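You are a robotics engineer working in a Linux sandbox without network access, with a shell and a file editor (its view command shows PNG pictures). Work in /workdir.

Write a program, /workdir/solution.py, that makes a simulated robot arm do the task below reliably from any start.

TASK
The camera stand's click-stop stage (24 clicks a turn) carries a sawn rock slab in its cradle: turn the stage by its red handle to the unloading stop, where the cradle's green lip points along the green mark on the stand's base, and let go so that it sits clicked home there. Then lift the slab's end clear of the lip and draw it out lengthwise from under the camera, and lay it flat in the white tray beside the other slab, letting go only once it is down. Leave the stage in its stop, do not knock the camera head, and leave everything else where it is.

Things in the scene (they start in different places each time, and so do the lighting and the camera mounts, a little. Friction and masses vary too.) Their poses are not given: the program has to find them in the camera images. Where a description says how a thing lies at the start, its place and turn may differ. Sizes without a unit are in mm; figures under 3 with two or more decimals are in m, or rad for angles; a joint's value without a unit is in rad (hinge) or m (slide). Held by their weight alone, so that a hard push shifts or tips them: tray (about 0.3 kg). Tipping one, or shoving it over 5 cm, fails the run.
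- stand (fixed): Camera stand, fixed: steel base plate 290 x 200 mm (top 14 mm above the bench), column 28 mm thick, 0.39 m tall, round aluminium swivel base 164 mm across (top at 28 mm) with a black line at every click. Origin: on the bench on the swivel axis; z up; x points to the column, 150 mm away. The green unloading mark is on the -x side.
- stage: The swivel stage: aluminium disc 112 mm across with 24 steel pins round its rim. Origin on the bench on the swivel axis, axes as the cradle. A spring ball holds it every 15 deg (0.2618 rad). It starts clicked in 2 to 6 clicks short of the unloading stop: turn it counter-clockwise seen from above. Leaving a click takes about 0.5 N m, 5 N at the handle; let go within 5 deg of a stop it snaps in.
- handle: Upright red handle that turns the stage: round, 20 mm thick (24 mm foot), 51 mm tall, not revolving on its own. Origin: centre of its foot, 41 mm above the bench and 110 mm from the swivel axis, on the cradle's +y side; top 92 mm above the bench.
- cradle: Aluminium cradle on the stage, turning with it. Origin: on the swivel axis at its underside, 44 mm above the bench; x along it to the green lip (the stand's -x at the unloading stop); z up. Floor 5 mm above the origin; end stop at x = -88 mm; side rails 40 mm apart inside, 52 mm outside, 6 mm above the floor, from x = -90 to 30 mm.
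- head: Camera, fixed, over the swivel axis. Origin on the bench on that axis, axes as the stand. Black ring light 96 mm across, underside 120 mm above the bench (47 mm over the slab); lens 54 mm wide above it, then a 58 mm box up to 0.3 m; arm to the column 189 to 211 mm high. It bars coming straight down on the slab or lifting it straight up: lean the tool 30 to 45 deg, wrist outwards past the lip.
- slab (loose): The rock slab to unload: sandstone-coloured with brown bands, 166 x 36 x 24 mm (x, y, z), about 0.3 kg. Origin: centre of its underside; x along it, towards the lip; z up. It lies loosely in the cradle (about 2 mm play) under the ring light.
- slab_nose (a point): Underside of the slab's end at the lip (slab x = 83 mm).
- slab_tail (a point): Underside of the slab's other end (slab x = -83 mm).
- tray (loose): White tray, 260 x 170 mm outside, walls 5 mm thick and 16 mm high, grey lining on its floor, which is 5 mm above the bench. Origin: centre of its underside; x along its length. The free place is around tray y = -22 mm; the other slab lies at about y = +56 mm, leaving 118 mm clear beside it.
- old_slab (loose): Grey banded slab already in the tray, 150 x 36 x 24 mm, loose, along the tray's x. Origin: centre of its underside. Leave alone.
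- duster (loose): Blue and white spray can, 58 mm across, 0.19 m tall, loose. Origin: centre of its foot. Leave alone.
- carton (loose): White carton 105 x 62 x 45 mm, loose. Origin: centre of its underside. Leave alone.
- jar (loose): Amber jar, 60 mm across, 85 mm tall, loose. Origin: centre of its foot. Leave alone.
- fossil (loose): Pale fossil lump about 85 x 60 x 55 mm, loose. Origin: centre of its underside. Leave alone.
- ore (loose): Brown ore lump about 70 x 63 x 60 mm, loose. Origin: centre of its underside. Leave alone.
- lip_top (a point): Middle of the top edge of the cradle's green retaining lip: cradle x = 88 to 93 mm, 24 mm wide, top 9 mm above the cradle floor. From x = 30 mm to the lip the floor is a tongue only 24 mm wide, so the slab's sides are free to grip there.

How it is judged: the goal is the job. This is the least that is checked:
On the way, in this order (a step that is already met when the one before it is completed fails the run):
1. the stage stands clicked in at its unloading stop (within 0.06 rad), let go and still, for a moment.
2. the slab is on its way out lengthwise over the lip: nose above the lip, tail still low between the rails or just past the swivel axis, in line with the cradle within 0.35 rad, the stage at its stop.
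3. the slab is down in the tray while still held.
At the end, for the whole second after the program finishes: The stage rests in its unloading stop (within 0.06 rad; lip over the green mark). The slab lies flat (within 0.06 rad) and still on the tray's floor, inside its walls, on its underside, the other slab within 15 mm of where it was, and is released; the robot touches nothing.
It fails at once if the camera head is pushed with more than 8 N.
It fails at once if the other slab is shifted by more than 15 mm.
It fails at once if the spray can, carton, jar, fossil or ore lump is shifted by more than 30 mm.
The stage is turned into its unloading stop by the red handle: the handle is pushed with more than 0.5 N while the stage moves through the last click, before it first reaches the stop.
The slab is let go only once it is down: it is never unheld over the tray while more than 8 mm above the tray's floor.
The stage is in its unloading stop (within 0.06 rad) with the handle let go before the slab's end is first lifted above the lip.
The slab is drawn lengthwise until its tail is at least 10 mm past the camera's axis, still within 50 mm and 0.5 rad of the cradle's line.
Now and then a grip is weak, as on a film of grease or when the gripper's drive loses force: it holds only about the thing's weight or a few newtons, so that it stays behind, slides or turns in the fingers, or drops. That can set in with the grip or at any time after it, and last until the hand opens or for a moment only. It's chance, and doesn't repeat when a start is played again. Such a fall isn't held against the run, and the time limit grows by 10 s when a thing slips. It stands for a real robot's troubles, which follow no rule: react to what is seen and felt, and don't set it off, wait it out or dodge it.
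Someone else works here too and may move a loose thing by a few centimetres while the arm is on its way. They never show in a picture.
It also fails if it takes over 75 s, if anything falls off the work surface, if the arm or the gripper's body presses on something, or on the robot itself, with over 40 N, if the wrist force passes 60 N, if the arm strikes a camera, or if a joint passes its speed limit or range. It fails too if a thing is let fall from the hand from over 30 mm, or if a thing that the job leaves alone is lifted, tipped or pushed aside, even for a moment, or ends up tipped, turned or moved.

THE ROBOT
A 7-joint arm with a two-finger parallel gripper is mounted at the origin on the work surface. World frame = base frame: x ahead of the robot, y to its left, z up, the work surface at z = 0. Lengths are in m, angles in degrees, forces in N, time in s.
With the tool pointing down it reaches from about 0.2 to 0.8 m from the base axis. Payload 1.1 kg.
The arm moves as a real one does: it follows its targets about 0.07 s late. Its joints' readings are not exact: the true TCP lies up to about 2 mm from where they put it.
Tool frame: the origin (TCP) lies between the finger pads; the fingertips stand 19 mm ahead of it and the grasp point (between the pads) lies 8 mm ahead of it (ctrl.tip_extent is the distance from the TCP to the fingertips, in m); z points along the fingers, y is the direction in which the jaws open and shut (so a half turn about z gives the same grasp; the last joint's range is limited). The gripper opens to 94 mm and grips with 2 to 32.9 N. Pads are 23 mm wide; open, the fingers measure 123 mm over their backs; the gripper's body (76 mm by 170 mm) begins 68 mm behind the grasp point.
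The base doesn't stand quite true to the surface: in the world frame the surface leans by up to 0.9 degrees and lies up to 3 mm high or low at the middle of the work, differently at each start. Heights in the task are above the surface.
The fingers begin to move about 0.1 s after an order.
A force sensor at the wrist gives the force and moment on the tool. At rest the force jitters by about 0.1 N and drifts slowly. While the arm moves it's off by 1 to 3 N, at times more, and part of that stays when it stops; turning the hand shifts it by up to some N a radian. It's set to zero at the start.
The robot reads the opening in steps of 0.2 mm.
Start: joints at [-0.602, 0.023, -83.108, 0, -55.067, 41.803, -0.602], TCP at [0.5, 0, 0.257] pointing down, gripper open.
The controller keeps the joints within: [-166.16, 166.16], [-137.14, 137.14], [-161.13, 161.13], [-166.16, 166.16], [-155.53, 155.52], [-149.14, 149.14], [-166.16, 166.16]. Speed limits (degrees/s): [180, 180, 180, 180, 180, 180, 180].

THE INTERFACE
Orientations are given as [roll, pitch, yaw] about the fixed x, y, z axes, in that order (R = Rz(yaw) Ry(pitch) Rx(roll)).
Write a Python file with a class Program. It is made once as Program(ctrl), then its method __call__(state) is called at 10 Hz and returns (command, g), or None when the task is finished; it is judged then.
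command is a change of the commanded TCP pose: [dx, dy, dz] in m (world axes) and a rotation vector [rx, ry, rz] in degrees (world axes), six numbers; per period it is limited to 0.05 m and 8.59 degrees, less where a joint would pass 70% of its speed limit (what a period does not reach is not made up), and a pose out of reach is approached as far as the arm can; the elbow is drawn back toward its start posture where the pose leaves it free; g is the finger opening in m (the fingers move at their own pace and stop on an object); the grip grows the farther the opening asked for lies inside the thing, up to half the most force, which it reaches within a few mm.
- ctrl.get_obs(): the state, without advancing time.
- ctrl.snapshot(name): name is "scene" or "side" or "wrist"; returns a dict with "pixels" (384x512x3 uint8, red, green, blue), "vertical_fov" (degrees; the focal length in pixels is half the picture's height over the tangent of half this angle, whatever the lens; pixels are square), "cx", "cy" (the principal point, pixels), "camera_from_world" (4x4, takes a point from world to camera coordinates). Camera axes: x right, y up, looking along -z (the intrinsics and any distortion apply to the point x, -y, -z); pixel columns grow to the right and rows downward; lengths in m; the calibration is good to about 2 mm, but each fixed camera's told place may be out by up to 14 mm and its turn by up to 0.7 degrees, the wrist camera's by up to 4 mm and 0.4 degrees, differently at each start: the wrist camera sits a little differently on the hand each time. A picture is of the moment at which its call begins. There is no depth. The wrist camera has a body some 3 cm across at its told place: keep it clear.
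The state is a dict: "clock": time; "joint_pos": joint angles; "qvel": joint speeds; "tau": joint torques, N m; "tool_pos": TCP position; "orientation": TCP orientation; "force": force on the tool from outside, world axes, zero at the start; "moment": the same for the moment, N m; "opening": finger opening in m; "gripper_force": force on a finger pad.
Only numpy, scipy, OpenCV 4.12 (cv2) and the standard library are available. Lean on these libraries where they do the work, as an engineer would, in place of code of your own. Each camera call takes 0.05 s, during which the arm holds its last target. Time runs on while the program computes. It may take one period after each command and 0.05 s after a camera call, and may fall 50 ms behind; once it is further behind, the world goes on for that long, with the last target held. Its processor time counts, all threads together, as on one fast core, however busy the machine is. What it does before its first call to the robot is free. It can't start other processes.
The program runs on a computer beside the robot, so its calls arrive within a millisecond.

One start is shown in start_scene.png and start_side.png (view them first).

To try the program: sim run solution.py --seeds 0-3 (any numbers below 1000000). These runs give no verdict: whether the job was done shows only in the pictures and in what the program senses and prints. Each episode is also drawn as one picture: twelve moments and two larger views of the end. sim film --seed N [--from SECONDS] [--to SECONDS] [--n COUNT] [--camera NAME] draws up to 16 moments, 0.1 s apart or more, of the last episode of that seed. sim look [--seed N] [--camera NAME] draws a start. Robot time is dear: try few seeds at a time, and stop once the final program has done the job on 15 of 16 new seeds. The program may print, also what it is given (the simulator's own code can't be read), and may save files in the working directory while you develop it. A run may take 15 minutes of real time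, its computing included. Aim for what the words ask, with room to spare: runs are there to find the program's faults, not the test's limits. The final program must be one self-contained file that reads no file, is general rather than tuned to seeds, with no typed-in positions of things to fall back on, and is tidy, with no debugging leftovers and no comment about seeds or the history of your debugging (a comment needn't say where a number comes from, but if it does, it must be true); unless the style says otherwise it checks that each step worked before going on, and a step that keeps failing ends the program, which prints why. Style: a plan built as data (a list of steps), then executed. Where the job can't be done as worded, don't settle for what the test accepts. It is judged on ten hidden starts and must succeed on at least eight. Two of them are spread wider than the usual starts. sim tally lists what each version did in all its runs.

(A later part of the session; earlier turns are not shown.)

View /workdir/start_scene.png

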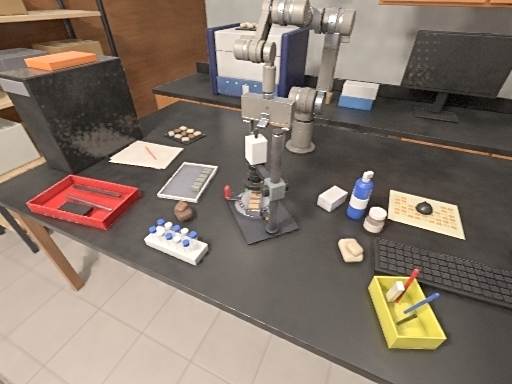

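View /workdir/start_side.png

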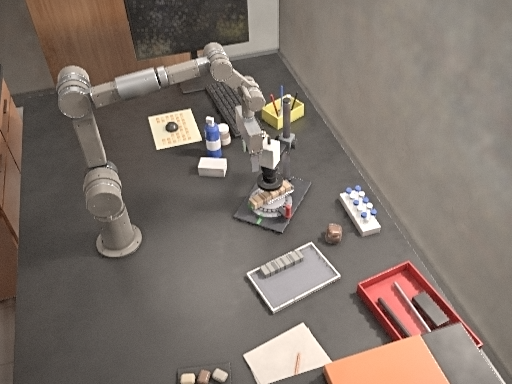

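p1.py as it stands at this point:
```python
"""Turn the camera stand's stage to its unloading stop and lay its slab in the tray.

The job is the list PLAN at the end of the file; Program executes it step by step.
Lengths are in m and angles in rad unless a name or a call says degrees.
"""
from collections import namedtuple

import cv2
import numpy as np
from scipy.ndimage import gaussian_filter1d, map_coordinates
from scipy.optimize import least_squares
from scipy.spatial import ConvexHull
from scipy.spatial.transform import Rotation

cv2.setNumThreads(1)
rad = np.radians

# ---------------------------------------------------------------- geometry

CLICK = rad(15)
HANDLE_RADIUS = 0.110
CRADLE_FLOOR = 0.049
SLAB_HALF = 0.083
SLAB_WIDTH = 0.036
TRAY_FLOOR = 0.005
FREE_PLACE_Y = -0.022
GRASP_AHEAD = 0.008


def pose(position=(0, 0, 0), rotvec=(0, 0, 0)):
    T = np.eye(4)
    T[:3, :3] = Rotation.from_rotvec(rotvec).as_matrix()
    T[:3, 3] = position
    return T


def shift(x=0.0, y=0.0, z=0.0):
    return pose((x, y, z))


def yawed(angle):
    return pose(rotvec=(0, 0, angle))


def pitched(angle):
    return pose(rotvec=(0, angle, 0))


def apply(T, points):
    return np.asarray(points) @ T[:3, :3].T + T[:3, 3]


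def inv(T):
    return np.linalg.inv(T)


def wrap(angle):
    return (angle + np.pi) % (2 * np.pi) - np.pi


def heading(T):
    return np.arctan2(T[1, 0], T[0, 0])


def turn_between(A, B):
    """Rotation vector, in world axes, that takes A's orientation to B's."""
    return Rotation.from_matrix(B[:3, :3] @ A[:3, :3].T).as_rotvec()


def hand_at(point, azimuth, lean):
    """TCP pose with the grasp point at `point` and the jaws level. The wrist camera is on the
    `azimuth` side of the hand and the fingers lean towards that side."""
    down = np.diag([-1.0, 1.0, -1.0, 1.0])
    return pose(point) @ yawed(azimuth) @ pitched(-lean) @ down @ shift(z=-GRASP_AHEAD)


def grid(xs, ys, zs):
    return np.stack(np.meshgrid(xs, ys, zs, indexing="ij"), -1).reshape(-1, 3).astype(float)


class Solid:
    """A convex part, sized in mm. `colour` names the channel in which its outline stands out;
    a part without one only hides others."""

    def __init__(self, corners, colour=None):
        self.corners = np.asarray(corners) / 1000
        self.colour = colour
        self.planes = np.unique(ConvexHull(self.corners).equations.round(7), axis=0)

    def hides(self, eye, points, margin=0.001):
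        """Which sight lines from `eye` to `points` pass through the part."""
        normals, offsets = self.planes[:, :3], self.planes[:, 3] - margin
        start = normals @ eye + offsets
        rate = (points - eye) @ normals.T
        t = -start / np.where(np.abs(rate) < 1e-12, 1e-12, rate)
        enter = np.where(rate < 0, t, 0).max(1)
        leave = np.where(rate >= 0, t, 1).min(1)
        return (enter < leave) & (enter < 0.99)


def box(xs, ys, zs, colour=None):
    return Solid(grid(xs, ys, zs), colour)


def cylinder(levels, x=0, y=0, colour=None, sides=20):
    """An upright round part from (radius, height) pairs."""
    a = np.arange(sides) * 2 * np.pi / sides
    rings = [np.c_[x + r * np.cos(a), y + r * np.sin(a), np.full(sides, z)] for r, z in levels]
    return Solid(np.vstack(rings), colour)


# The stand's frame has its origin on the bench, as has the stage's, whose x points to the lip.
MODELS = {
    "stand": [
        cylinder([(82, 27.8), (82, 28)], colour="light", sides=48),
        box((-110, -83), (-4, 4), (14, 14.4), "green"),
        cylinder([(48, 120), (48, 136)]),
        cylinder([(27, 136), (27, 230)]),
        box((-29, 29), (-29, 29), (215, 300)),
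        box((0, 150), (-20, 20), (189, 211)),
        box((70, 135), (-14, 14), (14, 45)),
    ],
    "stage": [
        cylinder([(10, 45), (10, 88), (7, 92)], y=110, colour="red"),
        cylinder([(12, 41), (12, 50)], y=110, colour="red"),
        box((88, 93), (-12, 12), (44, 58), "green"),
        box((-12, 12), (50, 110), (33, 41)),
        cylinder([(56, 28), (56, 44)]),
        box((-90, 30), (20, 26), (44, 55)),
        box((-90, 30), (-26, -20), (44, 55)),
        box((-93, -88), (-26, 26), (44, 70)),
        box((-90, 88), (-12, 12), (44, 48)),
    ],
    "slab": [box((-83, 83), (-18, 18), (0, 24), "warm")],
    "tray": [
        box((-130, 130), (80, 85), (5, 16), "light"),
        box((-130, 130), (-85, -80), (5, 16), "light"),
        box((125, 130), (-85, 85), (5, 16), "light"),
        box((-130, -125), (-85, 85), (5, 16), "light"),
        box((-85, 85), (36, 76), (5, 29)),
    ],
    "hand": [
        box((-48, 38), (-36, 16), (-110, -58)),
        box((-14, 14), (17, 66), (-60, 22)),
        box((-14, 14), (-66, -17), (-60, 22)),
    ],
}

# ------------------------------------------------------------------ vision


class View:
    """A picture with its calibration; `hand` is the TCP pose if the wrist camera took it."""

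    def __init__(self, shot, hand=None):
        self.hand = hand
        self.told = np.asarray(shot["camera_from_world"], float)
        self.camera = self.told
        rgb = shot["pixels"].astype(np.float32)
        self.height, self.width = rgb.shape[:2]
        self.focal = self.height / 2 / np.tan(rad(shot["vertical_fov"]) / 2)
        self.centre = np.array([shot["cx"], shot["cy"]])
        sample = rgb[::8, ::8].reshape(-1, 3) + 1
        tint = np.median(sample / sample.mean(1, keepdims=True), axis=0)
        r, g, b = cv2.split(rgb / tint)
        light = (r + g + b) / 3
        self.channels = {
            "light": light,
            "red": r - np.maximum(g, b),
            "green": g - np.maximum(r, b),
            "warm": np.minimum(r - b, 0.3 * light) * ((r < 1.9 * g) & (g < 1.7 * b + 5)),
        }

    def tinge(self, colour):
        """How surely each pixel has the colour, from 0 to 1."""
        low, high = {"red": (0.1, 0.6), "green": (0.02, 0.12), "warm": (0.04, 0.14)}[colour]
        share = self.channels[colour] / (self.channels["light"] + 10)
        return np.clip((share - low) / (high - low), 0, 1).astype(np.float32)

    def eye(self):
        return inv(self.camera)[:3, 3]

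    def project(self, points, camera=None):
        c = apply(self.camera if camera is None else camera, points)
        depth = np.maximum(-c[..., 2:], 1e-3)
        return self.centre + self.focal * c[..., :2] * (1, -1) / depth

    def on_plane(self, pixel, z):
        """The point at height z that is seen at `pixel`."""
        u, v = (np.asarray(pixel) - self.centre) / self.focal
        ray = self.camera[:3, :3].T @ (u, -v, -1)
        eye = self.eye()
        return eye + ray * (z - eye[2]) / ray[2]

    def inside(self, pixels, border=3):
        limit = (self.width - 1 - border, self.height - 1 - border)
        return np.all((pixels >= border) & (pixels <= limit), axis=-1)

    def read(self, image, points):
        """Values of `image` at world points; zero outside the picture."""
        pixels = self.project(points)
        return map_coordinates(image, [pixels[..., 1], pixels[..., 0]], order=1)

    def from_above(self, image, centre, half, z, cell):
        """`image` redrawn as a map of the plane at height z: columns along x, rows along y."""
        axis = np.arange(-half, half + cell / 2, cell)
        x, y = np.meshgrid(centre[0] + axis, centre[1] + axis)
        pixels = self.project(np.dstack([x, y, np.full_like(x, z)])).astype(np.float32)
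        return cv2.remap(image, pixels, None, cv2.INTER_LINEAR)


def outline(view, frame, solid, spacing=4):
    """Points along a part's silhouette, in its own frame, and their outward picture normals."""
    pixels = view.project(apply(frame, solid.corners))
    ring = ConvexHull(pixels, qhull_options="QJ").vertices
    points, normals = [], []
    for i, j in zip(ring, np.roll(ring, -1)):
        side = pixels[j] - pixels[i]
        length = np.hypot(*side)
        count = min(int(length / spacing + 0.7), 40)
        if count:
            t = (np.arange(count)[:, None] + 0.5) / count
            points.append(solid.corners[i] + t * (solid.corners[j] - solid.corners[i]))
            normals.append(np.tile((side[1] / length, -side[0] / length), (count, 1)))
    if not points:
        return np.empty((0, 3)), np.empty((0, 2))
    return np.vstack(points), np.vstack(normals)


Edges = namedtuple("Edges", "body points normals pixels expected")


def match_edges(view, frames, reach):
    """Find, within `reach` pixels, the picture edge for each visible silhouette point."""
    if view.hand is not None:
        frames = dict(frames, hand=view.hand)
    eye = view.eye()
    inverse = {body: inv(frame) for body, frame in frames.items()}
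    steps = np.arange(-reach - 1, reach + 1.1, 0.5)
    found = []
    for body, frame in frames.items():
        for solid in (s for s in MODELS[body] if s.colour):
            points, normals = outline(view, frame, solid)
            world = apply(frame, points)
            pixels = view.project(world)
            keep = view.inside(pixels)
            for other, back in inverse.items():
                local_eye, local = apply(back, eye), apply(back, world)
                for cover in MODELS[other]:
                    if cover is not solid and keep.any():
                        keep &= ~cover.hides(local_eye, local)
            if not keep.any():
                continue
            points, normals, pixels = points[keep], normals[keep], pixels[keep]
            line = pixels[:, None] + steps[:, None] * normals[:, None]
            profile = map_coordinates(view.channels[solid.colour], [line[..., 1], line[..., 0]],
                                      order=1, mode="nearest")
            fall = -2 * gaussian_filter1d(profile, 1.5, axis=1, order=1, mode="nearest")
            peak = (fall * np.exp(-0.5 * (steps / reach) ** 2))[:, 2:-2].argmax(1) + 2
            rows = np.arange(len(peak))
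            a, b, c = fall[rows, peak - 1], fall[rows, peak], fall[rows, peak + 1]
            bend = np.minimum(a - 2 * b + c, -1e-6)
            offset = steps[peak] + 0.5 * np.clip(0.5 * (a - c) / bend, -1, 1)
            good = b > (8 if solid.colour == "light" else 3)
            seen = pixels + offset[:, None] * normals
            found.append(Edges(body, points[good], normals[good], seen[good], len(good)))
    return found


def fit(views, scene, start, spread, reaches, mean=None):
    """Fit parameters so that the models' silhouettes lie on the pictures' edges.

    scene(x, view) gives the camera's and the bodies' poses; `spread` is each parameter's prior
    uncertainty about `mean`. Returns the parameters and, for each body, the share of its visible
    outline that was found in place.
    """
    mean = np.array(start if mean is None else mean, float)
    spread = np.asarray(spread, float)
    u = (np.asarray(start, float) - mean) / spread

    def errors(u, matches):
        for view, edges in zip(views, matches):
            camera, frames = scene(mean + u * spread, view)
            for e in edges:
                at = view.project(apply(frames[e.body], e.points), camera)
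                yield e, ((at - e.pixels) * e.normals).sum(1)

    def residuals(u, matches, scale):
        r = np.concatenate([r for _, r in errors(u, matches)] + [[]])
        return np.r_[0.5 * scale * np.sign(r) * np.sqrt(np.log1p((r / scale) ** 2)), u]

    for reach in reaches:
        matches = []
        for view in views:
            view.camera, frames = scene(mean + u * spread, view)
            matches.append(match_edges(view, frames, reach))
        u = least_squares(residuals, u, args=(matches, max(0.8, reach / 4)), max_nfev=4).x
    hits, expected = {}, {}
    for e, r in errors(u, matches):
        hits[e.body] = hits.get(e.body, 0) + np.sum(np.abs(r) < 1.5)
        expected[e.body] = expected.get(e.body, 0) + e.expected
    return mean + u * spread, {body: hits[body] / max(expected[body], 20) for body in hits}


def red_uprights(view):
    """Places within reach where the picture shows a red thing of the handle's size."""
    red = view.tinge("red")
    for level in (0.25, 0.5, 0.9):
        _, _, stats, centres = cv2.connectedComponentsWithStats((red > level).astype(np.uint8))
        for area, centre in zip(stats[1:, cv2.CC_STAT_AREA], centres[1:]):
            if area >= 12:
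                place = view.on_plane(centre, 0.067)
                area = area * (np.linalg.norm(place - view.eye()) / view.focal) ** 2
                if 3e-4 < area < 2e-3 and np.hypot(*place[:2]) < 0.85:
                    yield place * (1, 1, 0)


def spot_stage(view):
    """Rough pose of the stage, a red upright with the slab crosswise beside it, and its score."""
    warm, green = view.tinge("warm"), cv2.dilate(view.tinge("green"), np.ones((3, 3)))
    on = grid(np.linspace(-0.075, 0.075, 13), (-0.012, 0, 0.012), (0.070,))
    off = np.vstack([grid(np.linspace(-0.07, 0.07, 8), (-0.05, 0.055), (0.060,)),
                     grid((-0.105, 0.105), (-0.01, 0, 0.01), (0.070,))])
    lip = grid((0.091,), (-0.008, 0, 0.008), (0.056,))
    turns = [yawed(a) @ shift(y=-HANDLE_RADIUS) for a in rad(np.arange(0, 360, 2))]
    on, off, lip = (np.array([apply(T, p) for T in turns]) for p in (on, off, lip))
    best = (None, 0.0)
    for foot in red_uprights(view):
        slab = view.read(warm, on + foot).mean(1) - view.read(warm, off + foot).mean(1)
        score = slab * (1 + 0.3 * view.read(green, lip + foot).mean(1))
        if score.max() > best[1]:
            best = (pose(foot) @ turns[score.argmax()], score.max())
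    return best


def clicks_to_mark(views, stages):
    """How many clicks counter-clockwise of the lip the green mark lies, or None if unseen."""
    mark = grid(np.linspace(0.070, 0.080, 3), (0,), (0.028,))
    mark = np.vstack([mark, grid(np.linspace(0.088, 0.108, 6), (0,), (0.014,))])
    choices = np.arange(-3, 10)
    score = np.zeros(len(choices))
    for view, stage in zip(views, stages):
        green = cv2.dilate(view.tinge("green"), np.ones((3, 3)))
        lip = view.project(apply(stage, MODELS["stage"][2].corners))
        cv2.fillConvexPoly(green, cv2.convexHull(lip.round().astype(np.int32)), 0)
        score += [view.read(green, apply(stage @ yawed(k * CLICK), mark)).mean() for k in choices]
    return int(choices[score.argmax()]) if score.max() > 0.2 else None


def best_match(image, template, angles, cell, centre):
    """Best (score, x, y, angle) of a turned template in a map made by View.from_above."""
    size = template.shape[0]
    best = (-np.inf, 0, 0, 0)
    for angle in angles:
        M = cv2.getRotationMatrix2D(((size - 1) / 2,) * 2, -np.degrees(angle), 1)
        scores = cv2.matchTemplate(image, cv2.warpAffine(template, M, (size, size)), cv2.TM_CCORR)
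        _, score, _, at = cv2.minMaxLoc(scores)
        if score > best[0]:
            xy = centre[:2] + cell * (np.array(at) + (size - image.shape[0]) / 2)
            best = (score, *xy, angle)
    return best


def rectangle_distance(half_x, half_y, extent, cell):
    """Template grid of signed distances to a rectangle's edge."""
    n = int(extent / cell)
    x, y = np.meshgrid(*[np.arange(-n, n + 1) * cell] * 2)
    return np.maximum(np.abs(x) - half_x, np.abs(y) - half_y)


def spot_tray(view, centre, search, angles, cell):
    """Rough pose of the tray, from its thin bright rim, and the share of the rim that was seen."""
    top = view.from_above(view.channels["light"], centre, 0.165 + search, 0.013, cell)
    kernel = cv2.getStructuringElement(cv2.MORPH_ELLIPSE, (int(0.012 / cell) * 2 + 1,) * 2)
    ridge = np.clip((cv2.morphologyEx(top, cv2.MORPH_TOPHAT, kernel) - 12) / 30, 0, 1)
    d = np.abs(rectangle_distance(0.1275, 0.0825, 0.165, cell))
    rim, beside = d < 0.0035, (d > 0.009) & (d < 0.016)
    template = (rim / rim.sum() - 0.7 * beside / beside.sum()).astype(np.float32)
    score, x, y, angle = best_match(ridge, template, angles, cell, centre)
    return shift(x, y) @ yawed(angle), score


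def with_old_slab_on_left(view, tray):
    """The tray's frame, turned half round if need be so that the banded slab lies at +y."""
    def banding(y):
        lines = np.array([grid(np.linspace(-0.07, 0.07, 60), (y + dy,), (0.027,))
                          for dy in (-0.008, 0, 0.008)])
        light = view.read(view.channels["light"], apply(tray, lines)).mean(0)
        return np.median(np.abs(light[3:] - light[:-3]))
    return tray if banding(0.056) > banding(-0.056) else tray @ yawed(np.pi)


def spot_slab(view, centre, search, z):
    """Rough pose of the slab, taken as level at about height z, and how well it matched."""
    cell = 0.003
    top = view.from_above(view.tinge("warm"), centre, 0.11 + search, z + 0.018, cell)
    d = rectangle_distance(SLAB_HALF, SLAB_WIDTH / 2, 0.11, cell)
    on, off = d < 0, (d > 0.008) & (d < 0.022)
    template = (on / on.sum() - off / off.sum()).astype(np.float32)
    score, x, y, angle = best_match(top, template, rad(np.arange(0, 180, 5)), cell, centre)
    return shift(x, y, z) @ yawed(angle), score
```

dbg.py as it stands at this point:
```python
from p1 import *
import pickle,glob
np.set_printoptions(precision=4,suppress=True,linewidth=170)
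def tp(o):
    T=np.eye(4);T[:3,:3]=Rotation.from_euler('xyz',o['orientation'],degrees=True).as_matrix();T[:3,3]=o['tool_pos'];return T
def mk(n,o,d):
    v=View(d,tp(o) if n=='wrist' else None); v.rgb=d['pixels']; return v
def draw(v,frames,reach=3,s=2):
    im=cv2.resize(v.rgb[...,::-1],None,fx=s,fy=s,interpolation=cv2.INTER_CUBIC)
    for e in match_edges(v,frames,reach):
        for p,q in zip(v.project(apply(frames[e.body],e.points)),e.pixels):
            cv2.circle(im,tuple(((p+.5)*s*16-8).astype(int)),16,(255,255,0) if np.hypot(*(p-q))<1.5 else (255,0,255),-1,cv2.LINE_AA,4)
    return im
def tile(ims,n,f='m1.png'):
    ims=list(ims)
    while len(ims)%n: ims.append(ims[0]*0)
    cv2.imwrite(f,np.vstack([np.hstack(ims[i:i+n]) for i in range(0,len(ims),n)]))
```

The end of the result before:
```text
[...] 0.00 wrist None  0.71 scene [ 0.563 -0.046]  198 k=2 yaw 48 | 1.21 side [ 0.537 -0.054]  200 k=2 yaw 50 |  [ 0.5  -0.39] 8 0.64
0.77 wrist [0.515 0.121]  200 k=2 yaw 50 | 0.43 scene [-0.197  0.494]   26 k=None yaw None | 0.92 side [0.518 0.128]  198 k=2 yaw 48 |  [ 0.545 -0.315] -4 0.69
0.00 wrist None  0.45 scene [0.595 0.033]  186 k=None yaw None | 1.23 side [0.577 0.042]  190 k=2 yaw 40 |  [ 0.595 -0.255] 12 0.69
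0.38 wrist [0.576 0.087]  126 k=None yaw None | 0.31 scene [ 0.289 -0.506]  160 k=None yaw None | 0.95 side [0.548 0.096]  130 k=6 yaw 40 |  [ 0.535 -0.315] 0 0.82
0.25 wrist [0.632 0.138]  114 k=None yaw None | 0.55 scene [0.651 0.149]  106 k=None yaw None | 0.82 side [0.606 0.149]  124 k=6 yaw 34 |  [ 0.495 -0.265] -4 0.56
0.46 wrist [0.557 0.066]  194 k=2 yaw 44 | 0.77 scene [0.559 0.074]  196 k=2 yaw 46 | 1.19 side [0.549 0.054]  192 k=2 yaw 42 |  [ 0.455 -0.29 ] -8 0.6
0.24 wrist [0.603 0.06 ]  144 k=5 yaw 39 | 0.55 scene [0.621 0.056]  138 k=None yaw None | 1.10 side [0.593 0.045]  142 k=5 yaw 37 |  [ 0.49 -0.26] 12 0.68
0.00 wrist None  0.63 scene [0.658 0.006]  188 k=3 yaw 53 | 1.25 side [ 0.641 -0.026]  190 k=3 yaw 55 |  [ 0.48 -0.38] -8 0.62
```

```bash
cd /workdir; python3 - <<'E'
s=open('p1.py').read()
s=s.replace('''        return (enter < leave) & (enter < 0.99)
''','''        return (enter < leave) & (enter < 0.99)

    def contains(self, points, margin):
        return np.all(points @ self.planes[:, :3].T + self.planes[:, 3] < margin, axis=1)
''')
s=s.replace('''def hand_at(point, azimuth, lean):
    """TCP pose with the grasp point at `point` and the jaws level. The wrist camera is on the
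    `azimuth` side of the hand and the fingers lean towards that side."""
    down = np.diag([-1.0, 1.0, -1.0, 1.0])
    return pose(point) @ yawed(azimuth) @ pitched(-lean) @ down @ shift(z=-GRASP_AHEAD)
''','''def tilt(T):
    """How far the frame's x axis points above level."""
    return np.arcsin(T[2, 0])


def level(angle):
    return np.array([np.cos(angle), np.sin(angle), 0.0])


def way(point, azimuth, lean):
    """A hand pose with level jaws, as five numbers: the grasp point, the side of the hand that
    the wrist camera is on, and how far the fingers lean from upright towards that side."""
    return np.r_[point, azimuth, lean]


def hand_pose(w):
    down = np.diag([-1.0, 1.0, -1.0, 1.0])
    return pose(w[:3]) @ yawed(w[3]) @ pitched(-w[4]) @ down @ shift(z=-GRASP_AHEAD)


def way_of(hand):
    azimuth = np.arctan2(-hand[0, 1], hand[1, 1])
    lean = np.arctan2(hand[:3, 2] @ level(azimuth), -hand[2, 2])
    return way(apply(hand, (0, 0, GRASP_AHEAD)), azimuth, lean)


def moved(w, offset):
    return w + np.r_[offset, 0, 0]


def backed_off(w, distance):
    return moved(w, -distance * hand_pose(w)[:3, 2])
''')
s=s.replace('''    def __init__(self, shot, hand=None):
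        self.hand = hand
        self.told = np.asarray(shot["camera_from_world"], float)
        self.camera = self.told
''','''    def __init__(self, shot, hand=None, correction=np.eye(4)):
        self.hand = hand
        self.told = np.asarray(shot["camera_from_world"], float)
        self.camera = correction @ self.told
''')
open('p1.py','w').write(s)
E
cat > p2.py <<'E'

def slab_in_cradle(stage, x, y=0.0, skew=0.0):
    """Pose of the slab resting in the cradle with its middle at x: flat behind the lip, or
    with its underside on the lip once it has been drawn further."""
    tail = x - SLAB_HALF
    rise = np.arctan2(LIP_HEIGHT, max(LIP_X - tail, 0.05)) if x > 0.009 else 0.0
    return (stage @ shift(tail, y, CRADLE_FLOOR) @ pitched(-rise) @ shift(SLAB_HALF)
            @ yawed(skew))


def slab_on_draw(stage, tail):
    """Pose of the held slab when its tail is at x = `tail`: nose over the lip, tail kept low."""
    stations = (-0.075, -0.05, 0.0, 0.045, DRAWN_TAIL)
    height = np.interp(tail, stations, (0.0, 0.002, 0.005, 0.012, 0.017))
    rise = np.interp(tail, stations, rad([5.5, 6, 6, 3, 0]))
    return stage @ shift(tail, 0, CRADLE_FLOOR + height) @ pitched(-rise) @ shift(SLAB_HALF)


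def stand_scene(x, view):
    """x: stand position (3), lean (2) and yaw; wrist camera shift (3) and turn (3);
    the angle by which the stage is short of its stop; the slab's x, y and skew in the cradle."""
    stand = pose(x[:3], (x[3], x[4], 0)) @ yawed(x[5])
    stage = stand @ yawed(np.pi - x[12])
    frames = {"stand": stand, "stage": stage, "slab": slab_in_cradle(stage, *x[13:])}
    return pose(x[6:9], x[9:12]) @ view.told, frames


def fit_body(views, body, guess, spread, reaches, others=None):
    """Refine one body's pose (shift, then turn, in its own axes) in calibrated views."""
    def scene(x, view):
        return view.camera, {**(others or {}), body: guess @ pose(x[:3], x[3:])}
    x, share = fit(views, scene, np.zeros(6), spread, reaches, only=body)
    return guess @ pose(x[:3], x[3:]), share.get(body, 0.0)


def slab_likeness(view, warm, slab):
    """How much warmer in colour the slab's top would be than the strip around it."""
    on = grid(np.linspace(-0.079, 0.079, 24), (-0.012, 0, 0.012), (0.024,))
    off = grid(np.linspace(0.090, 0.130, 7), (-0.012, 0, 0.012), (0.0,))
    return view.read(warm, apply(slab, on)).sum() - view.read(warm, apply(slab, off)).sum()


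# ------------------------------------------------------------------ motion


class Trouble(Exception):
    """A step did not do what it should."""


class Arm:
    """Motions, written as generators that yield one command per control period."""

    PERIOD = 0.1
    SMOOTHING = 4

    def __init__(self, ctrl):
        self.ctrl = ctrl
        self.state = ctrl.get_obs()
        self.target = self.hand()
        self.way = way_of(self.target)
        self.jaws = self.state["opening"]
        self.correction = np.eye(4)

    def hand(self):
        T = pose(self.state["tool_pos"])
        T[:3, :3] = Rotation.from_euler("xyz", self.state["orientation"], degrees=True).as_matrix()
        return T

    def force(self):
        return np.array(self.state["force"])

    def look(self, name):
        if name != "wrist":
            return View(self.ctrl.snapshot(name))
        self.state = self.ctrl.get_obs()
        return View(self.ctrl.snapshot(name), self.hand(), self.correction)

    def command(self, w):
        T = hand_pose(w)
        change = np.r_[T[:3, 3] - self.target[:3, 3], np.degrees(turn_between(self.target, T))]
        self.target, self.way = T, np.array(w)
        return change, self.jaws

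    def wait(self, periods):
        for _ in range(periods):
            yield self.command(self.way)

    def settle(self):
        for i in range(6):
            yield self.command(self.way)
            if i and np.abs(self.state["qvel"]).max() < 1.0:
                return

    def glide(self, *ways, speed=0.25, turn=rad(75), until=None, most=15.0):
        """Move smoothly through `ways`. Stops and returns True as soon as until() holds;
        an unexpected force of more than `most` N is Trouble."""
        knots = np.array([self.way, *ways])
        legs = np.diff(knots, axis=0)
        lasts = np.maximum(np.linalg.norm(legs[:, :3], axis=1) / speed,
                           np.linalg.norm(legs[:, 3:], axis=1) / turn)
        times = np.r_[0, np.cumsum(lasts + 1e-6)]
        count = int(np.ceil(times[-1] / self.PERIOD))
        ticks = np.arange(2 - self.SMOOTHING, count + self.SMOOTHING) * times[-1] / count
        window = np.full(self.SMOOTHING, 1 / self.SMOOTHING)
        path = np.array([np.convolve(np.interp(ticks, times, k), window, "valid") for k in knots.T])
        rest, trail = self.force(), [self.way] * 2
        for w in path.T:
            yield self.command(w)
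            trail.append(w)
            if until and until():
                return True
            if np.linalg.norm(self.force() - rest) > most:
                yield self.command(trail[-3])
                raise Trouble("the hand met something in its way")
        return False

    def go(self, *ways, **options):
        """Glide through free space, come to rest and make up what the arm fell short by."""
        yield from self.glide(*ways, **options)
        for _ in range(3):
            yield from self.settle()
            hand, goal = self.hand(), hand_pose(ways[-1])
            if (np.linalg.norm(hand[:3, 3] - goal[:3, 3]) < 0.003
                    and np.linalg.norm(turn_between(hand, goal)) < rad(1)):
                return
            self.target, self.way = hand, way_of(hand)
            yield from self.glide(ways[-1], speed=0.08, turn=rad(30))
        raise Trouble("the arm cannot reach the pose")

    def open(self, width):
        self.jaws = width
        for _ in range(15):
            yield self.command(self.way)
            if self.state["opening"] > width - 0.003:
                return
        raise Trouble("the fingers did not open")

    def close_on(self, width, squeeze):
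        """Close on a thing `width` thick, giving way sideways so as not to push it."""
        self.jaws = width + 0.008
        for _ in range(10):
            yield self.command(self.way)
            if self.state["opening"] < width + 0.011:
                break
        rest, across = self.force(), level(self.way[3] + np.pi / 2)
        for self.jaws in np.r_[np.arange(width + 0.006, width - 0.003, -0.0015), [squeeze] * 4]:
            push = (self.force() - rest) @ across
            give = np.sign(push) * np.clip((abs(push) - 1.0) * 0.0002, 0, 0.001)
            yield self.command(moved(self.way, give * across))
        if abs(self.state["opening"] - width) > 0.005:
            raise Trouble("the fingers closed to %.0f mm" % (1000 * self.state["opening"]))

    def lower_until_supported(self, depth, press, speed=0.015, also=None):
        """Go down by at most `depth` until the load has eased by `press` N."""
        rest = self.force()[2]

        def supported():
            return self.force()[2] - rest > press or bool(also and also())
        touched = yield from self.glide(moved(self.way, (0, 0, -depth)), speed=speed,
                                        until=supported, most=25.0)
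        if touched:
            yield self.command(moved(self.way, (0, 0, speed * self.PERIOD * 0.5)))
        return touched


# ------------------------------------------------------------------- steps

HANDLE_GRIP_HEIGHT = 0.076
OVER_HANDLE = 0.128
CLEAR_RADIUS = 0.19       # this far from the swivel axis the hand can turn without touching the head
NEAREST_GRIP = 0.042      # the ring light keeps the fingers this far from the swivel axis
REGRIP_X = 0.060          # where the slab's middle is brought, still behind the lip
GRIP_HEIGHT = 0.018       # above the slab's underside, so the leaning fingertips stay above it
CARRY_HEIGHT = 0.046
SLAB_JAWS = 0.060


class Job:
    """What is known of the scene, and the steps that the plan is made of."""

    def __init__(self, arm):
        self.arm = arm
        self.x = None
        self.stand = self.stage = self.slab = self.tray = None
        self.side_error = np.zeros(3)
        self.grip = None

    # -- helpers

    def adopt(self, x, view):
        self.x = x
        frames = stand_scene(x, view)[1]
        self.stand, self.stage = frames["stand"], frames["stage"]
        self.arm.correction = pose(x[6:9], x[9:12])
        return frames["slab"]

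    def round_stand(self, goal, radius=CLEAR_RADIUS):
        """Ways that lead to `goal` round the robot's side of the stand, well clear of its head."""
        axis = self.stage[:3, 3] * (1, 1, 0)
        front = np.arctan2(-axis[1], -axis[0])
        ends = np.array([self.arm.way, goal])
        offsets = ends[:, :2] - axis[:2]
        radii = np.maximum(np.linalg.norm(offsets, axis=1), radius)
        bearings = wrap(np.arctan2(offsets[:, 1], offsets[:, 0]) - front)
        ways = []
        for t in np.linspace(0, 1, 7):
            mix = np.array([1 - t, t])
            w = mix @ ends
            w[:2] = (axis + (mix @ radii) * level(front + mix @ bearings))[:2]
            ways.append(w)
        return ways + [goal]

    def handle_way(self, short, radius, z):
        """Upright hand on the handle's bearing: jaws along its path, wrist camera outwards."""
        point = apply(self.stand @ yawed(np.pi - short), (0, radius, z))
        azimuth = wrap(heading(self.stand) - np.pi / 2 - short + np.pi / 2) - np.pi / 2
        wrist_limit = np.arctan2(point[1], point[0]) - rad(150)
        return way(point, max(azimuth, wrist_limit), 0.0)

    def handle_short(self, view, error=np.zeros(3)):
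        """The angle by which the handle, as seen, is short of the stop; None if it is not seen."""
        for place in red_uprights(view):
            x, y, _ = apply(inv(self.stand), place - error)
            if abs(np.hypot(x, y) - HANDLE_RADIUS) < 0.025:
                return wrap(-np.pi / 2 - np.arctan2(y, x))
        return None

    def in_cradle(self):
        x, y, z = apply(inv(self.stage) @ self.slab, (-SLAB_HALF, 0, 0))
        return x < 0.06 and abs(y) < 0.03 and z > CRADLE_FLOOR - 0.006

    def slab_x(self):
        return apply(inv(self.stage), self.slab[:3, 3])[0]

    def middle_is_covered(self):
        return self.in_cradle() and self.slab_x() < NEAREST_GRIP - 0.004

    def holding(self, slab):
        """The hand's way that puts the held slab at the pose `slab`."""
        return way_of(slab @ inv(self.grip))

    def slab_is_lost(self):
        return self.arm.state["opening"] < SLAB_WIDTH - 0.006

    def move_slab(self, *slabs, **options):
        lost = yield from self.arm.glide(*map(self.holding, slabs), until=self.slab_is_lost,
                                         **options)
        if not lost:
            yield from self.arm.settle()
        self.slab = self.arm.hand() @ self.grip
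        if self.slab_is_lost():
            raise Trouble("the slab slipped out of the fingers")

    def check_hold(self, view, others):
        """See how the slab sits in the fingers now."""
        expected = view.hand @ self.grip
        seen, share = fit_body([view], "slab", expected, (0.01, 0.003, 0.004, 0.003, 0.1, 0.01),
                               (14, 7, 3), others)
        slip = inv(expected) @ seen
        if share < 0.5 or np.linalg.norm(slip[:3, 3]) > 0.015 or abs(tilt(slip)) > rad(8):
            raise Trouble("the slab has slipped in the fingers")
        self.slab = seen
        if abs(tilt(slip)) > rad(3):
            self.grip = inv(view.hand) @ seen

    # -- the stand and its stage

    def find_stand_and_tray(self):
        arm = self.arm
        if arm.way[2] < 0.3:
            up = moved(arm.way, (0, 0, 0.12))
            yield from arm.glide(up, moved(up, (-0.06, 0, 0)))
        yield from arm.settle()
        side = arm.look("side")
        self.stage, score = spot_stage(side)
        self.side_handle = None if score < 0.45 else apply(self.stage, (0, HANDLE_RADIUS, 0))
        if score < 0.45:
            self.stage, score = max((spot_stage(arm.look(name)) for name in ("scene", "wrist")),
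                                    key=lambda found: found[1])
        if score < 0.45:
            raise Trouble("the stage is not to be seen")
        tray, score = spot_tray(side, self.stage[:3, 3], 0.7, rad(np.arange(0, 180, 4)), 0.005)
        if score < 0.3:
            raise Trouble("the tray is not to be seen")
        self.tray = with_old_slab_on_left(side, tray)

    def survey_stand(self):
        """Fit the stand, and the wrist camera's seat, to two views a quarter turn apart."""
        arm, axis = self.arm, self.stage[:3, 3]
        bearing = np.arctan2(axis[1], axis[0])
        views = []
        for turn, radius, z, lean in ((0, 0.185, 0.33, 18), (80, 0.24, 0.22, 40)):
            azimuth = bearing + rad(turn)
            goal = way(axis - radius * level(azimuth) + (0, 0, z), azimuth, rad(lean))
            yield from arm.go(*self.round_stand(goal, radius=0.17), speed=0.3)
            views.append(arm.look("wrist"))
        stage, score = spot_stage(views[1])
        if score < 0.35 or np.linalg.norm(stage[:3, 3] - axis) > 0.09:
            raise Trouble("the wrist camera does not see the stage")
        x = np.r_[stage[:3, 3], 0, 0, heading(stage) + np.pi, np.zeros(10)]
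        spread = np.r_[0.02, 0.02, 0.003, 0.008, 0.008, 0.1, [0.0025] * 3, [0.004] * 3,
                       0.004, 0.003, 0.0012, 0.01]
        mean = x.copy()
        x, _ = fit(views, stand_scene, x, spread, (12, 6))
        self.adopt(x, views[0])
        clicks = clicks_to_mark(views, self.stage)
        if clicks is None:
            raise Trouble("the green mark is not to be seen")
        for v in (x, mean):
            v[[5, 12]] += clicks * CLICK
        x, share = fit(views, stand_scene, x, spread, (4, 2), mean)
        if min(share.get(body, 0) for body in ("stand", "stage")) < 0.5:
            raise Trouble("the stand's model does not fit the pictures")
        self.slab = self.adopt(x, views[0])
        if self.side_handle is not None:
            self.side_error = (self.side_handle - apply(self.stage, (0, HANDLE_RADIUS, 0))) * (1, 1, 0)
            self.tray = pose(-self.side_error) @ self.tray
        print("the stage is %d clicks short of its stop" % clicks)

    def grip_handle(self):
        arm, short = self.arm, self.x[12]
        arm.jaws = 0.055
        over = self.handle_way(short, HANDLE_RADIUS, OVER_HANDLE)
        yield from arm.glide(*self.round_stand(over), speed=0.3, turn=rad(95))
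        yield from arm.go(self.handle_way(short, HANDLE_RADIUS, HANDLE_GRIP_HEIGHT),
                          speed=0.1, most=8.0)
        yield from arm.close_on(0.020, 0.017)

    def turn_stage(self):
        arc = [self.handle_way(short, HANDLE_RADIUS, HANDLE_GRIP_HEIGHT)
               for short in np.linspace(self.x[12], 0, 25)]
        yield from self.arm.glide(*arc[1:], speed=0.05, most=25.0)
        yield from self.arm.settle()

    def release_handle(self):
        arm = self.arm
        yield from arm.open(0.045)
        arm.jaws = SLAB_JAWS
        yield from arm.glide(way(np.r_[arm.way[:2], OVER_HANDLE + 0.005], *arm.way[3:]), speed=0.15)

    def view_cradle(self):
        """Look at the cradle from beyond the mark and refit the stage and the slab in it."""
        arm = self.arm
        goal = way(apply(self.stand, (-0.195, -0.015, 0.135)), wrap(heading(self.stand)), rad(38))
        in_front = abs(wrap(arm.way[3] - goal[3])) < rad(25)
        yield from arm.go(*([goal] if in_front else self.round_stand(goal)), speed=0.28)
        view = arm.look("wrist")
        x = self.x.copy()
        short = self.handle_short(view)
        x[12] = 0.0 if short is None else round(short / CLICK) * CLICK
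        stage, warm = self.stand @ yawed(np.pi - x[12]), view.tinge("warm")
        x[13:] = max(np.r_[0, np.arange(0.016, 0.09, 0.004)],
                     key=lambda at: slab_likeness(view, warm, slab_in_cradle(stage, at))), 0, 0
        spread = np.r_[0.002, 0.002, 0.001, 0.002, 0.002, 0.004, [1e-4] * 6, 0.01, 0.005, 0.002, 0.015]
        x, share = fit([view], stand_scene, x, spread, (9, 4, 2))
        if short is None or share.get("stage", 0) < 0.4:
            raise Trouble("the stage is not where it should be")
        slab = self.adopt(x, view)
        return slab if share.get("slab", 0) > 0.7 else None

    def check_stop(self):
        slab = yield from self.view_cradle()
        if abs(self.x[12]) > 0.04:
            raise Trouble("the stage stands %.0f deg from its stop" % np.degrees(self.x[12]))
        self.slab = slab if slab is not None else slab_in_cradle(self.stage, 0.0)

    # -- the slab

    def take(self, w, jaws):
        arm = self.arm
        arm.jaws = jaws
        yield from arm.glide(backed_off(w, 0.045), speed=0.2)
        yield from arm.go(w, speed=0.09, most=7.0)
        yield from arm.close_on(SLAB_WIDTH, 0.0)
        self.grip = inv(arm.hand()) @ self.slab
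        self.grip[1, 3] = 0.0

    def grip_slab_end(self):
        point = apply(self.slab, (NEAREST_GRIP - self.slab_x(), 0, GRIP_HEIGHT))
        yield from self.take(way(point, wrap(heading(self.slab) + np.pi), rad(45)), SLAB_JAWS)

    def pull_over_lip(self):
        """Lift the nose over the lip, draw until the slab's middle can be gripped, and rest it."""
        tails = np.linspace(self.slab_x(), REGRIP_X, 6) - SLAB_HALF
        yield from self.move_slab(*(slab_on_draw(self.stage, t) for t in tails),
                                  speed=0.045, turn=rad(12), most=10.0)
        yield from self.move_slab(slab_in_cradle(self.stage, REGRIP_X), speed=0.02, most=12.0)

    def let_go(self):
        arm = self.arm
        yield from arm.open(max(SLAB_WIDTH + 0.014, arm.state["opening"]))
        self.grip = None
        yield from arm.glide(backed_off(arm.way, 0.045), speed=0.15)

    def put_down(self):
        """After trouble: set a slab that is still between the fingers down before letting go."""
        arm = self.arm
        if self.grip is not None and not self.slab_is_lost():
            self.slab = arm.hand() @ self.grip
            x, y, _ = apply(inv(self.stage), self.slab[:3, 3])
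            if REGRIP_X + 0.005 < x < DRAWN_TAIL + SLAB_HALF + 0.005 and abs(y) < 0.008:
                rest = arm.force()
                tails = np.linspace(x, REGRIP_X, 5) - SLAB_HALF
                yield from arm.glide(*(self.holding(slab_on_draw(self.stage, t)) for t in tails),
                                     speed=0.05, until=lambda: np.linalg.norm(arm.force() - rest) > 5)
                yield from arm.settle()
            yield from arm.lower_until_supported(arm.way[2] - 0.012, 4.0, 0.025, self.slab_is_lost)
            self.slab = arm.hand() @ self.grip
        yield from self.let_go()

    def find_slab(self):
        """Find the slab in the cradle or, if it fell, wherever it has come to rest."""
        arm = self.arm
        if np.linalg.norm((self.slab - self.stage)[:2, 3]) < 0.11:
            slab = yield from self.view_cradle()
            if slab is not None:
                self.slab = slab
                return
        yield from self.find_fallen_slab()

    def find_fallen_slab(self):
        arm, views = self.arm, []
        centre, along = self.slab[:3, 3] * (1, 1, 0), wrap(heading(self.slab) + np.pi)
        for turn in (-15, 30):
            azimuth = along + rad(turn)
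            goal = way(centre - 0.105 * level(azimuth) + (0, 0, 0.17), azimuth, rad(28))
            yield from arm.go(self.round_stand(goal)[-2])
            views.append(arm.look("wrist"))
        others = {"stand": self.stand, "stage": self.stage}
        guesses = [spot_slab(views[1], centre, 0.10, z) for z in (0.003, 0.025, 0.047)]
        spread = (0.03, 0.03, 0.03, 0.25, 0.4, 0.2)
        fits = [fit_body(views, "slab", guess, spread, (24, 14, 7, 3), others)
                for guess, score in guesses if score > 0.25]
        slab, share = max(fits, key=lambda f: f[1], default=(None, 0))
        if share < 0.55:
            raise Trouble("the slab is not to be seen lying on its underside")
        facing = np.cos(heading(slab) + np.pi - along) > 0
        self.slab = slab if facing else slab @ yawed(np.pi)

    def grip_slab_middle(self):
        if self.middle_is_covered():
            raise Trouble("the slab's middle is still under the ring light")
        along = max(NEAREST_GRIP - self.slab_x(), 0.0) if self.in_cradle() else 0.0
        reach = np.linalg.norm((self.slab - self.stage)[:2, 3])
        lean = rad(np.interp(reach, (NEAREST_GRIP, REGRIP_X, 0.15), (43, 36, 30)))
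        point = apply(self.slab, (along, 0, GRIP_HEIGHT))
        yield from self.take(way(point, wrap(heading(self.slab) + np.pi), lean), SLAB_JAWS)

    def draw_out(self):
        """Draw the slab lengthwise from under the camera; a fallen one is just lifted."""
        if self.in_cradle():
            tails = np.linspace(self.slab_x() - SLAB_HALF, DRAWN_TAIL, 9)
            slabs = [slab_on_draw(self.stage, t) for t in tails]
        else:
            x, y, z = self.slab[:3, 3]
            near_stand = np.linalg.norm((self.slab - self.stage)[:2, 3]) < 0.2
            height = max(z + 0.02, CRADLE_FLOOR + 0.017 if near_stand else CARRY_HEIGHT)
            slabs = [shift(z=0.015) @ self.slab, shift(x, y, height) @ yawed(heading(self.slab))]
        yield from self.move_slab(*slabs, speed=0.06, turn=rad(25), most=10.0)
        self.check_hold(self.arm.look("wrist"), {"stand": self.stand, "stage": self.stage})

    def free_place(self, height):
        """The slab's pose over the tray's free place, nose towards the robot."""
        x, y, z = apply(self.tray, (0, FREE_PLACE_Y, height))
        yaw = heading(self.tray)
        return shift(x, y, z) @ yawed(yaw if level(yaw) @ (x, y, 0) < 0 else yaw + np.pi)

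    def carry_to_tray(self):
        """Carry the slab low, and crosswise over the other slab, where a fall does least harm."""
        start, goal = self.slab, self.free_place(CARRY_HEIGHT)
        skew = np.clip(wrap(heading(start) - heading(goal)), -rad(35), rad(35))
        crossing = goal @ yawed(skew)
        halfway = pose(np.r_[(start + goal)[:2, 3] / 2, start[2, 3]]) @ yawed(heading(crossing))
        yield from self.move_slab(halfway, crossing, goal, speed=0.18, turn=rad(45), most=10.0)

    def aim_at_tray(self):
        """Find the tray afresh, since it may have been moved, and line the slab up over it."""
        for _ in range(4):
            view = self.arm.look("wrist")
            self.check_hold(view, {})
            self.refind_tray(view)
            goal = self.free_place(CARRY_HEIGHT)
            if np.linalg.norm(goal[:2, 3] - self.slab[:2, 3]) < 0.010:
                return
            yield from self.move_slab(goal, speed=0.1, turn=rad(30), most=10.0)
        raise Trouble("the tray does not stay in one place")

    def refind_tray(self, view):
        angles = heading(self.tray) + rad(np.arange(-24, 25, 3))
        guess, _ = spot_tray(view, self.tray[:3, 3], 0.08, angles, 0.003)
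        tray, share = fit_body([view], "tray", guess, (0.01, 0.01, 0.004, 0.006, 0.006, 0.05),
                               (7, 4, 2), {"slab": self.slab})
        if share < 0.35:
            raise Trouble("the wrist camera does not see the tray")
        self.tray = tray

    def lay_down(self):
        arm = self.arm
        yield from self.move_slab(self.free_place(0.035), self.free_place(TRAY_FLOOR + 0.010),
                                  speed=0.06, turn=rad(25), most=8.0)
        touched = yield from arm.lower_until_supported(0.020, 4.5, also=self.slab_is_lost)
        yield from arm.wait(2)
        self.slab = arm.hand() @ self.grip
        if self.slab_is_lost():
            raise Trouble("the slab slipped out of the fingers")
        if not touched:
            raise Trouble("the slab did not meet the tray's floor")

    def check_slab_in_tray(self):
        arm = self.arm
        azimuth = arm.way[3]
        point = self.slab[:3, 3] - 0.10 * level(azimuth) + (0, 0, 0.14)
        yield from arm.go(way(point, azimuth, rad(30)))
        view = arm.look("wrist")
        self.refind_tray(view)
        slab, share = fit_body([view], "slab", self.slab, (0.01, 0.01, 0.004, 0.02, 0.05, 0.1),
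                               (12, 6, 3), {"tray": self.tray})
        corners = apply(inv(self.tray) @ slab, grid((-SLAB_HALF, SLAB_HALF), (-0.018, 0.018), (0,)))
        if share < 0.55 or np.any(np.abs(corners - (0, 0, TRAY_FLOOR)) > (0.126, 0.081, 0.008)):
            raise Trouble("the slab does not lie flat inside the tray")

    def check_stage_stayed(self):
        yield from self.arm.wait(1)
        short = self.handle_short(self.arm.look("side"), self.side_error)
        if short is None or abs(short) > CLICK / 2:
            yield from self.check_stop()


# -------------------------------------------------------------------- plan

# A step runs if `when` holds. If it fails, the steps named in `repair` run and it is tried again.
Step = namedtuple("Step", "name action repair when", defaults=((), None))

TURN = ("grip the handle", "turn the stage", "let go of the handle")
UNCOVER = ("grip the slab's end", "pull it over the lip", "let it rest", "see where it lies")
REGRIP = ("put the slab down", "find the slab", *UNCOVER)
PICK_UP = ("grip the slab's middle", "draw it out")
CARRY = ("carry it to the tray", "line it up")

PLAN = [
    Step("find the stand and the tray", Job.find_stand_and_tray),
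    Step("survey the stand", Job.survey_stand),
    Step("grip the handle", Job.grip_handle, ("let go of the handle", "find the stage")),
    Step("turn the stage", Job.turn_stage, ("let go of the handle", "find the stage", "grip the handle")),
    Step("let go of the handle", Job.release_handle),
    Step("check the stop", Job.check_stop, TURN),
    Step("grip the slab's end", Job.grip_slab_end, REGRIP[:2], Job.middle_is_covered),
    Step("pull it over the lip", Job.pull_over_lip, REGRIP[:3], Job.is_holding),
    Step("let it rest", Job.let_go, (), Job.is_holding),
    Step("see where it lies", Job.find_slab, (), Job.slab_was_moved),
    Step("grip the slab's middle", Job.grip_slab_middle, REGRIP),
    Step("draw it out", Job.draw_out, REGRIP + PICK_UP[:1]),
    Step("carry it to the tray", Job.carry_to_tray, REGRIP + PICK_UP),
    Step("line it up", Job.aim_at_tray, REGRIP + PICK_UP + CARRY[:1]),
    Step("lay it down", Job.lay_down, REGRIP + PICK_UP + CARRY),
    Step("let go of it", Job.let_go),
    Step("check the slab", Job.check_slab_in_tray,
         ("find the slab", *PICK_UP, *CARRY, "lay it down", "let go of it")),
    Step("check the stage", Job.check_stage_stayed, TURN),
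]
REPAIRS = [
    Step("find the stage", Job.view_cradle),
    Step("put the slab down", Job.put_down),
    Step("find the slab", Job.find_slab),
]
TRIES = 3


class Program:
    def __init__(self, ctrl):
        self.arm = Arm(ctrl)
        self.job = Job(self.arm)
        self.commands = self.execute(PLAN)

    def __call__(self, state):
        self.arm.state = state
        return next(self.commands, None)

    def execute(self, plan):
        named = {step.name: step for step in plan + REPAIRS}
        failures = dict.fromkeys(named, 0)
        queue = list(plan)
        while queue:
            step = queue.pop(0)
            if step.when and not step.when(self.job):
                continue
            try:
                yield from step.action(self.job)
            except Trouble as trouble:
                failures[step.name] += 1
                print("%.1f s, %s: %s" % (self.arm.state["clock"], step.name, trouble))
                if failures[step.name] == TRIES:
                    print("giving up: '%s' failed %d times" % (step.name, TRIES))
                    return
                queue[:0] = [named[name] for name in step.repair] + [step]
        print("done: the stage is in its stop and the slab lies in the tray")
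E
python3 - <<'E'
s=open('p1.py').read()
s=s.replace("GRASP_AHEAD = 0.008\n","GRASP_AHEAD = 0.008\nLIP_X = 0.088\nLIP_HEIGHT = 0.009\nDRAWN_TAIL = 0.075        # how far past the camera's axis the slab's tail is drawn\n")
s=s.replace("def match_edges(view, frames, reach):","def match_edges(view, frames, reach, only=None):")
s=s.replace("for solid in (s for s in MODELS[body] if s.colour):","for solid in (s for s in MODELS[body] if s.colour and only in (None, body)):")
s=s.replace("reaches, mean=None):","reaches, mean=None, only=None):").replace("match_edges(view, frames, reach))","match_edges(view, frames, reach, only))")
s=s.replace("def clicks_to_mark(views, stages):","def clicks_to_mark(views, stage):").replace("for view, stage in zip(views, stages):","for view in views:")
t=open('p2.py').read()
t=t.replace('''    def holding(self, slab):''','''    def is_holding(self):
        return self.grip is not None

    def slab_was_moved(self):
        return self.unseen

    def holding(self, slab):''')
t=t.replace("        self.grip = None\n\n    # -- helpers","        self.side_handle = None\n        self.grip = None\n        self.unseen = False\n\n    # -- helpers")
t=t.replace("        self.grip = None\n        yield from arm.glide(backed","        self.grip, self.unseen = None, True\n        yield from arm.glide(backed")
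t=t.replace('''come to rest."""
        arm = self.arm
''','''come to rest."""
        self.unseen = False
''')
open('solution.py','w').write(s.rstrip()+'\n\n'+t)
E
rm p1.py p2.py; sed -i 's/from p1 import/from solution import/' dbg.py
cat > tail.py <<'E'

# ---- dev harness
import pickle,time
np.set_printoptions(precision=4,suppress=True,linewidth=170)
_P=Program; LOG={'st':[],'fits':[],'marks':[],'shots':[]}; CUR=[None]
FAULT=None
#FAULT
_look=Arm.look
def look(self,name):
    v=_look(self,name); return v
_vi=View.__init__
def vi(self,shot,hand=None,correction=np.eye(4)):
    _vi(self,shot,hand,correction); self.i=len(LOG['shots']); LOG['shots'].append((shot,hand,correction,CUR[0]))
View.__init__=vi
_fit=fit
def fit(views,scene,start,spread,reaches,mean=None,only=None):
    x,q=_fit(views,scene,start,spread,reaches,mean,only)
    LOG['fits'].append((CUR[0],only,x,q,[(v.i,)+scene(x,v) for v in views]))
    print('    fit',only,(x*1000).round(1),{k:round(float(a),2) for k,a in q.items()})
    return x,q
def wrapstep(st):
    def act(job):
        CUR[0]=st.name; job.t0=job.arm.state['clock']; LOG['marks'].append((job.t0,st.name)); job.fm=0
        try: yield from st.action(job)
        finally: print('%.1f-%.1f %s | open %.1f gf %.1f Fmax %.1f'%(job.t0,job.arm.state['clock'],st.name,job.arm.state['opening']*1000,job.arm.state['gripper_force'],job.fm),job.arm.state['joint_pos'].round(0))
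    return st._replace(action=act)
PLAN[:]=map(wrapstep,PLAN); REPAIRS[:]=map(wrapstep,REPAIRS)
class Program(_P):
    def __call__(s,st):
        s.job.fm=max(getattr(s.job,'fm',0),np.linalg.norm(st['force']))
        try: r=super().__call__(st)
        except Exception:
            import traceback;print(traceback.format_exc());r=None
        if r is not None and FAULT: r=FAULT(s,st,r)
        LOG['st'].append((st,s.arm.way.copy(),s.arm.jaws,CUR[0]))
        if r is None or (st['clock']>73 and not hasattr(s,'saved')):
            s.saved=1;pickle.dump(LOG,open('d/r_%d_%d.pkl'%(time.time(),int(abs(LOG['shots'][0][0]['camera_from_world'][0,3])*1e5)),'wb'))
        return r
E
cat > run.sh <<'E'
cat solution.py tail.py > dev.py; sim run dev.py --seeds $1
E
cat > show.py <<'E'
from dbg import *
import sys
L=pickle.load(open(sorted(glob.glob('d/r_*'))[int(sys.argv[1])],'rb'))
last={}
for name,only,x,q,vs in L['fits']:
    for i,cam,fr in vs: last.setdefault(i,{})[only]=(name,cam,fr)
ims=[]
for i,d in last.items():
    shot,hand,c,_=L['shots'][i];v=View(shot,hand);v.rgb=shot['pixels'];F={}
    for name,cam,fr in d.values(): v.camera=cam;F.update(fr)
    im=draw(v,F,s=1.25 if 0 else 1);cv2.putText(im,name,(5,375),0,.5,(0,255,255));ims.append(im)
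tile(ims,4 if len(ims)>9 else 3)
E
cat > trace.py <<'E'
from dbg import *
import sys
L=pickle.load(open(sorted(glob.glob('d/r_*'))[int(sys.argv[1])],'rb'))
a,b=map(float,sys.argv[2:4])
for st,w,g,n in L['st']:
    if a<=st['clock']<=b:
        R=yawed(w[3])[:3,:3].T
        print('%.1f %-12s'%(st['clock'],n[:12]),'F',(R@st['force']).round(1),'M',(R@st['moment']).round(2),'lag',(R@(w[:3]-way_of(tp(st))[:3])*1000).round(1),'z %.1f g %.1f o %.1f gf %.1f'%(way_of(tp(st))[2]*1000,g*1000,st['opening']*1000,st['gripper_force']))
E
bash run.sh 0
```

```text
seed 0: ran (44.52 s, 0.47 s of it while the program computed)
  peaks (forces smoothed over 0.04 s; joint_speed as a share of its limit): {'wrist_N': 12.29, 'joint_speed': 0.71}
  printed:
    0.0-1.3 find the stand and the tray | open 94.0 gf 0.0 Fmax 1.5 [ -1.  -8. -75.   0. -61.  51.  -1.]
        fit None [ 524.6   99.8    2.     6.5    1.6 6130.6   -0.7   -1.5    1.9    0.4    1.8   -0.1    0.     0.2    0.4   -4.4] {'stand': 0.8, 'stage': 0.92, 'slab': 0.86}
        fit None [ 524.5   99.7    2.1    4.7   -0.3 6917.6   -0.8   -1.4    2.     0.1    1.5    0.2  785.5    0.1    0.1    0.2] {'stand': 0.96, 'stage': 0.95, 'slab': 0.93}
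    the stage is 3 clicks short of its stop
    1.3-5.4 survey the stand | open 94.0 gf 0.0 Fmax 3.5 [ -38.   22.  -71.   33.  -54.   57. -123.]
    5.4-11.7 grip the handle | open 18.8 gf 16.5 Fmax 4.3 [ -2.   7. -97.  -0. -47.  29.  97.]
    11.7-14.0 turn the stage | open 18.8 gf 16.6 Fmax 12.1 [  0.  20. -83.   0. -44.  34.  54.]
    14.0-15.0 let go of the handle | open 60.0 gf 0.0 Fmax 11.4 [  1.  17. -79.   0. -46.  38.  54.]
        fit None [ 524.   100.2    2.     5.    -0.1 6918.    -0.8   -1.4    2.     0.1    1.5    0.2   -2.3   36.     0.6    1.8] {'stand': 0.97, 'stage': 0.87, 'slab': 0.56}
    15.0-18.5 check the stop | open 60.0 gf 0.0 Fmax 3.7 [ -45.  -40. -136.   38.  -62.   18.  -87.]
    18.5-22.1 grip the slab's end | open 36.0 gf 16.4 Fmax 3.2 [ -21.  -19. -137.   53.  -42.    6.  -90.]
    22.1-25.3 pull it over the lip | open 35.8 gf 16.4 Fmax 3.8 [ -27.  -28. -138.   44.  -48.    9.  -84.]
    25.3-26.3 let it rest | open 50.1 gf 0.0 Fmax 3.5 [ -33.  -35. -138.   42.  -54.   12.  -83.]
        fit None [ 523.9  100.2    2.1    5.2    0.5 6918.3   -0.8   -1.4    2.     0.1    1.5    0.2   -1.8   67.8    0.9    5.7] {'stand': 1.0, 'stage': 0.9, 'slab': 0.81}
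    26.3-27.5 see where it lies | open 50.1 gf 0.0 Fmax 3.5 [ -46.  -40. -136.   38.  -62.   18.  -87.]
    27.5-31.0 grip the slab's middle | open 36.0 gf 16.4 Fmax 2.6 [ -17.  -20. -131.   36.  -45.    7.  -72.]
        fit slab [ 0.1  1.9  2.5 -0.1 13.   0.3] {'slab': 0.64}
    31.0-33.6 draw it out | open 36.0 gf 16.4 Fmax 4.0 [ -39.  -36. -143.   43.  -55.   13.  -90.]
    33.6-38.2 carry it to the tray | open 36.0 gf 16.4 Fmax 4.3 [-62.  20. -96.  46. -32.  15. -81.]
        fit slab [ 0.4  1.9  2.7 -0.2 11.9  0.6] {'slab': 0.64}
        fit tray [  2.4   0.4  -1.8   2.3   0.2 -16.1] {'tray': 0.87}
    38.2-38.2 line it up | open 36.0 gf 16.4 Fmax 0.0 [-62.  20. -96.  46. -32.  15. -81.]
    38.2-41.0 lay it down | open 35.8 gf 18.5 Fmax 7.6 [-63.  25. -96.  49. -32.  12. -86.]
    41.0-42.0 let go of it | open 50.1 gf 0.0 Fmax 6.6 [-65.  19. -99.  47. -35.  13. -85.]
        fit tray [ 0.4 -1.2 -1.2  3.4  0.1  1.2] {'tray': 0.9}
        fit slab [ -5.4   1.5   4.1 -10.8  10.6   1.5] {'slab': 1.0}
    42.0-43.0 check the slab | open 50.1 gf 0.0 Fmax 2.1 [-67.   8. -95.  28. -42.  22. -67.]
    43.0-43.2 check the stage | open 50.1 gf 0.0 Fmax 0.5 [-67.   8. -95.  28. -42.  22. -67.]
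    done: the stage is in its stop and the slab lies in the tray
seed 0 drawn, picture: /workdir/pics/film_20_0.png
1 run
```

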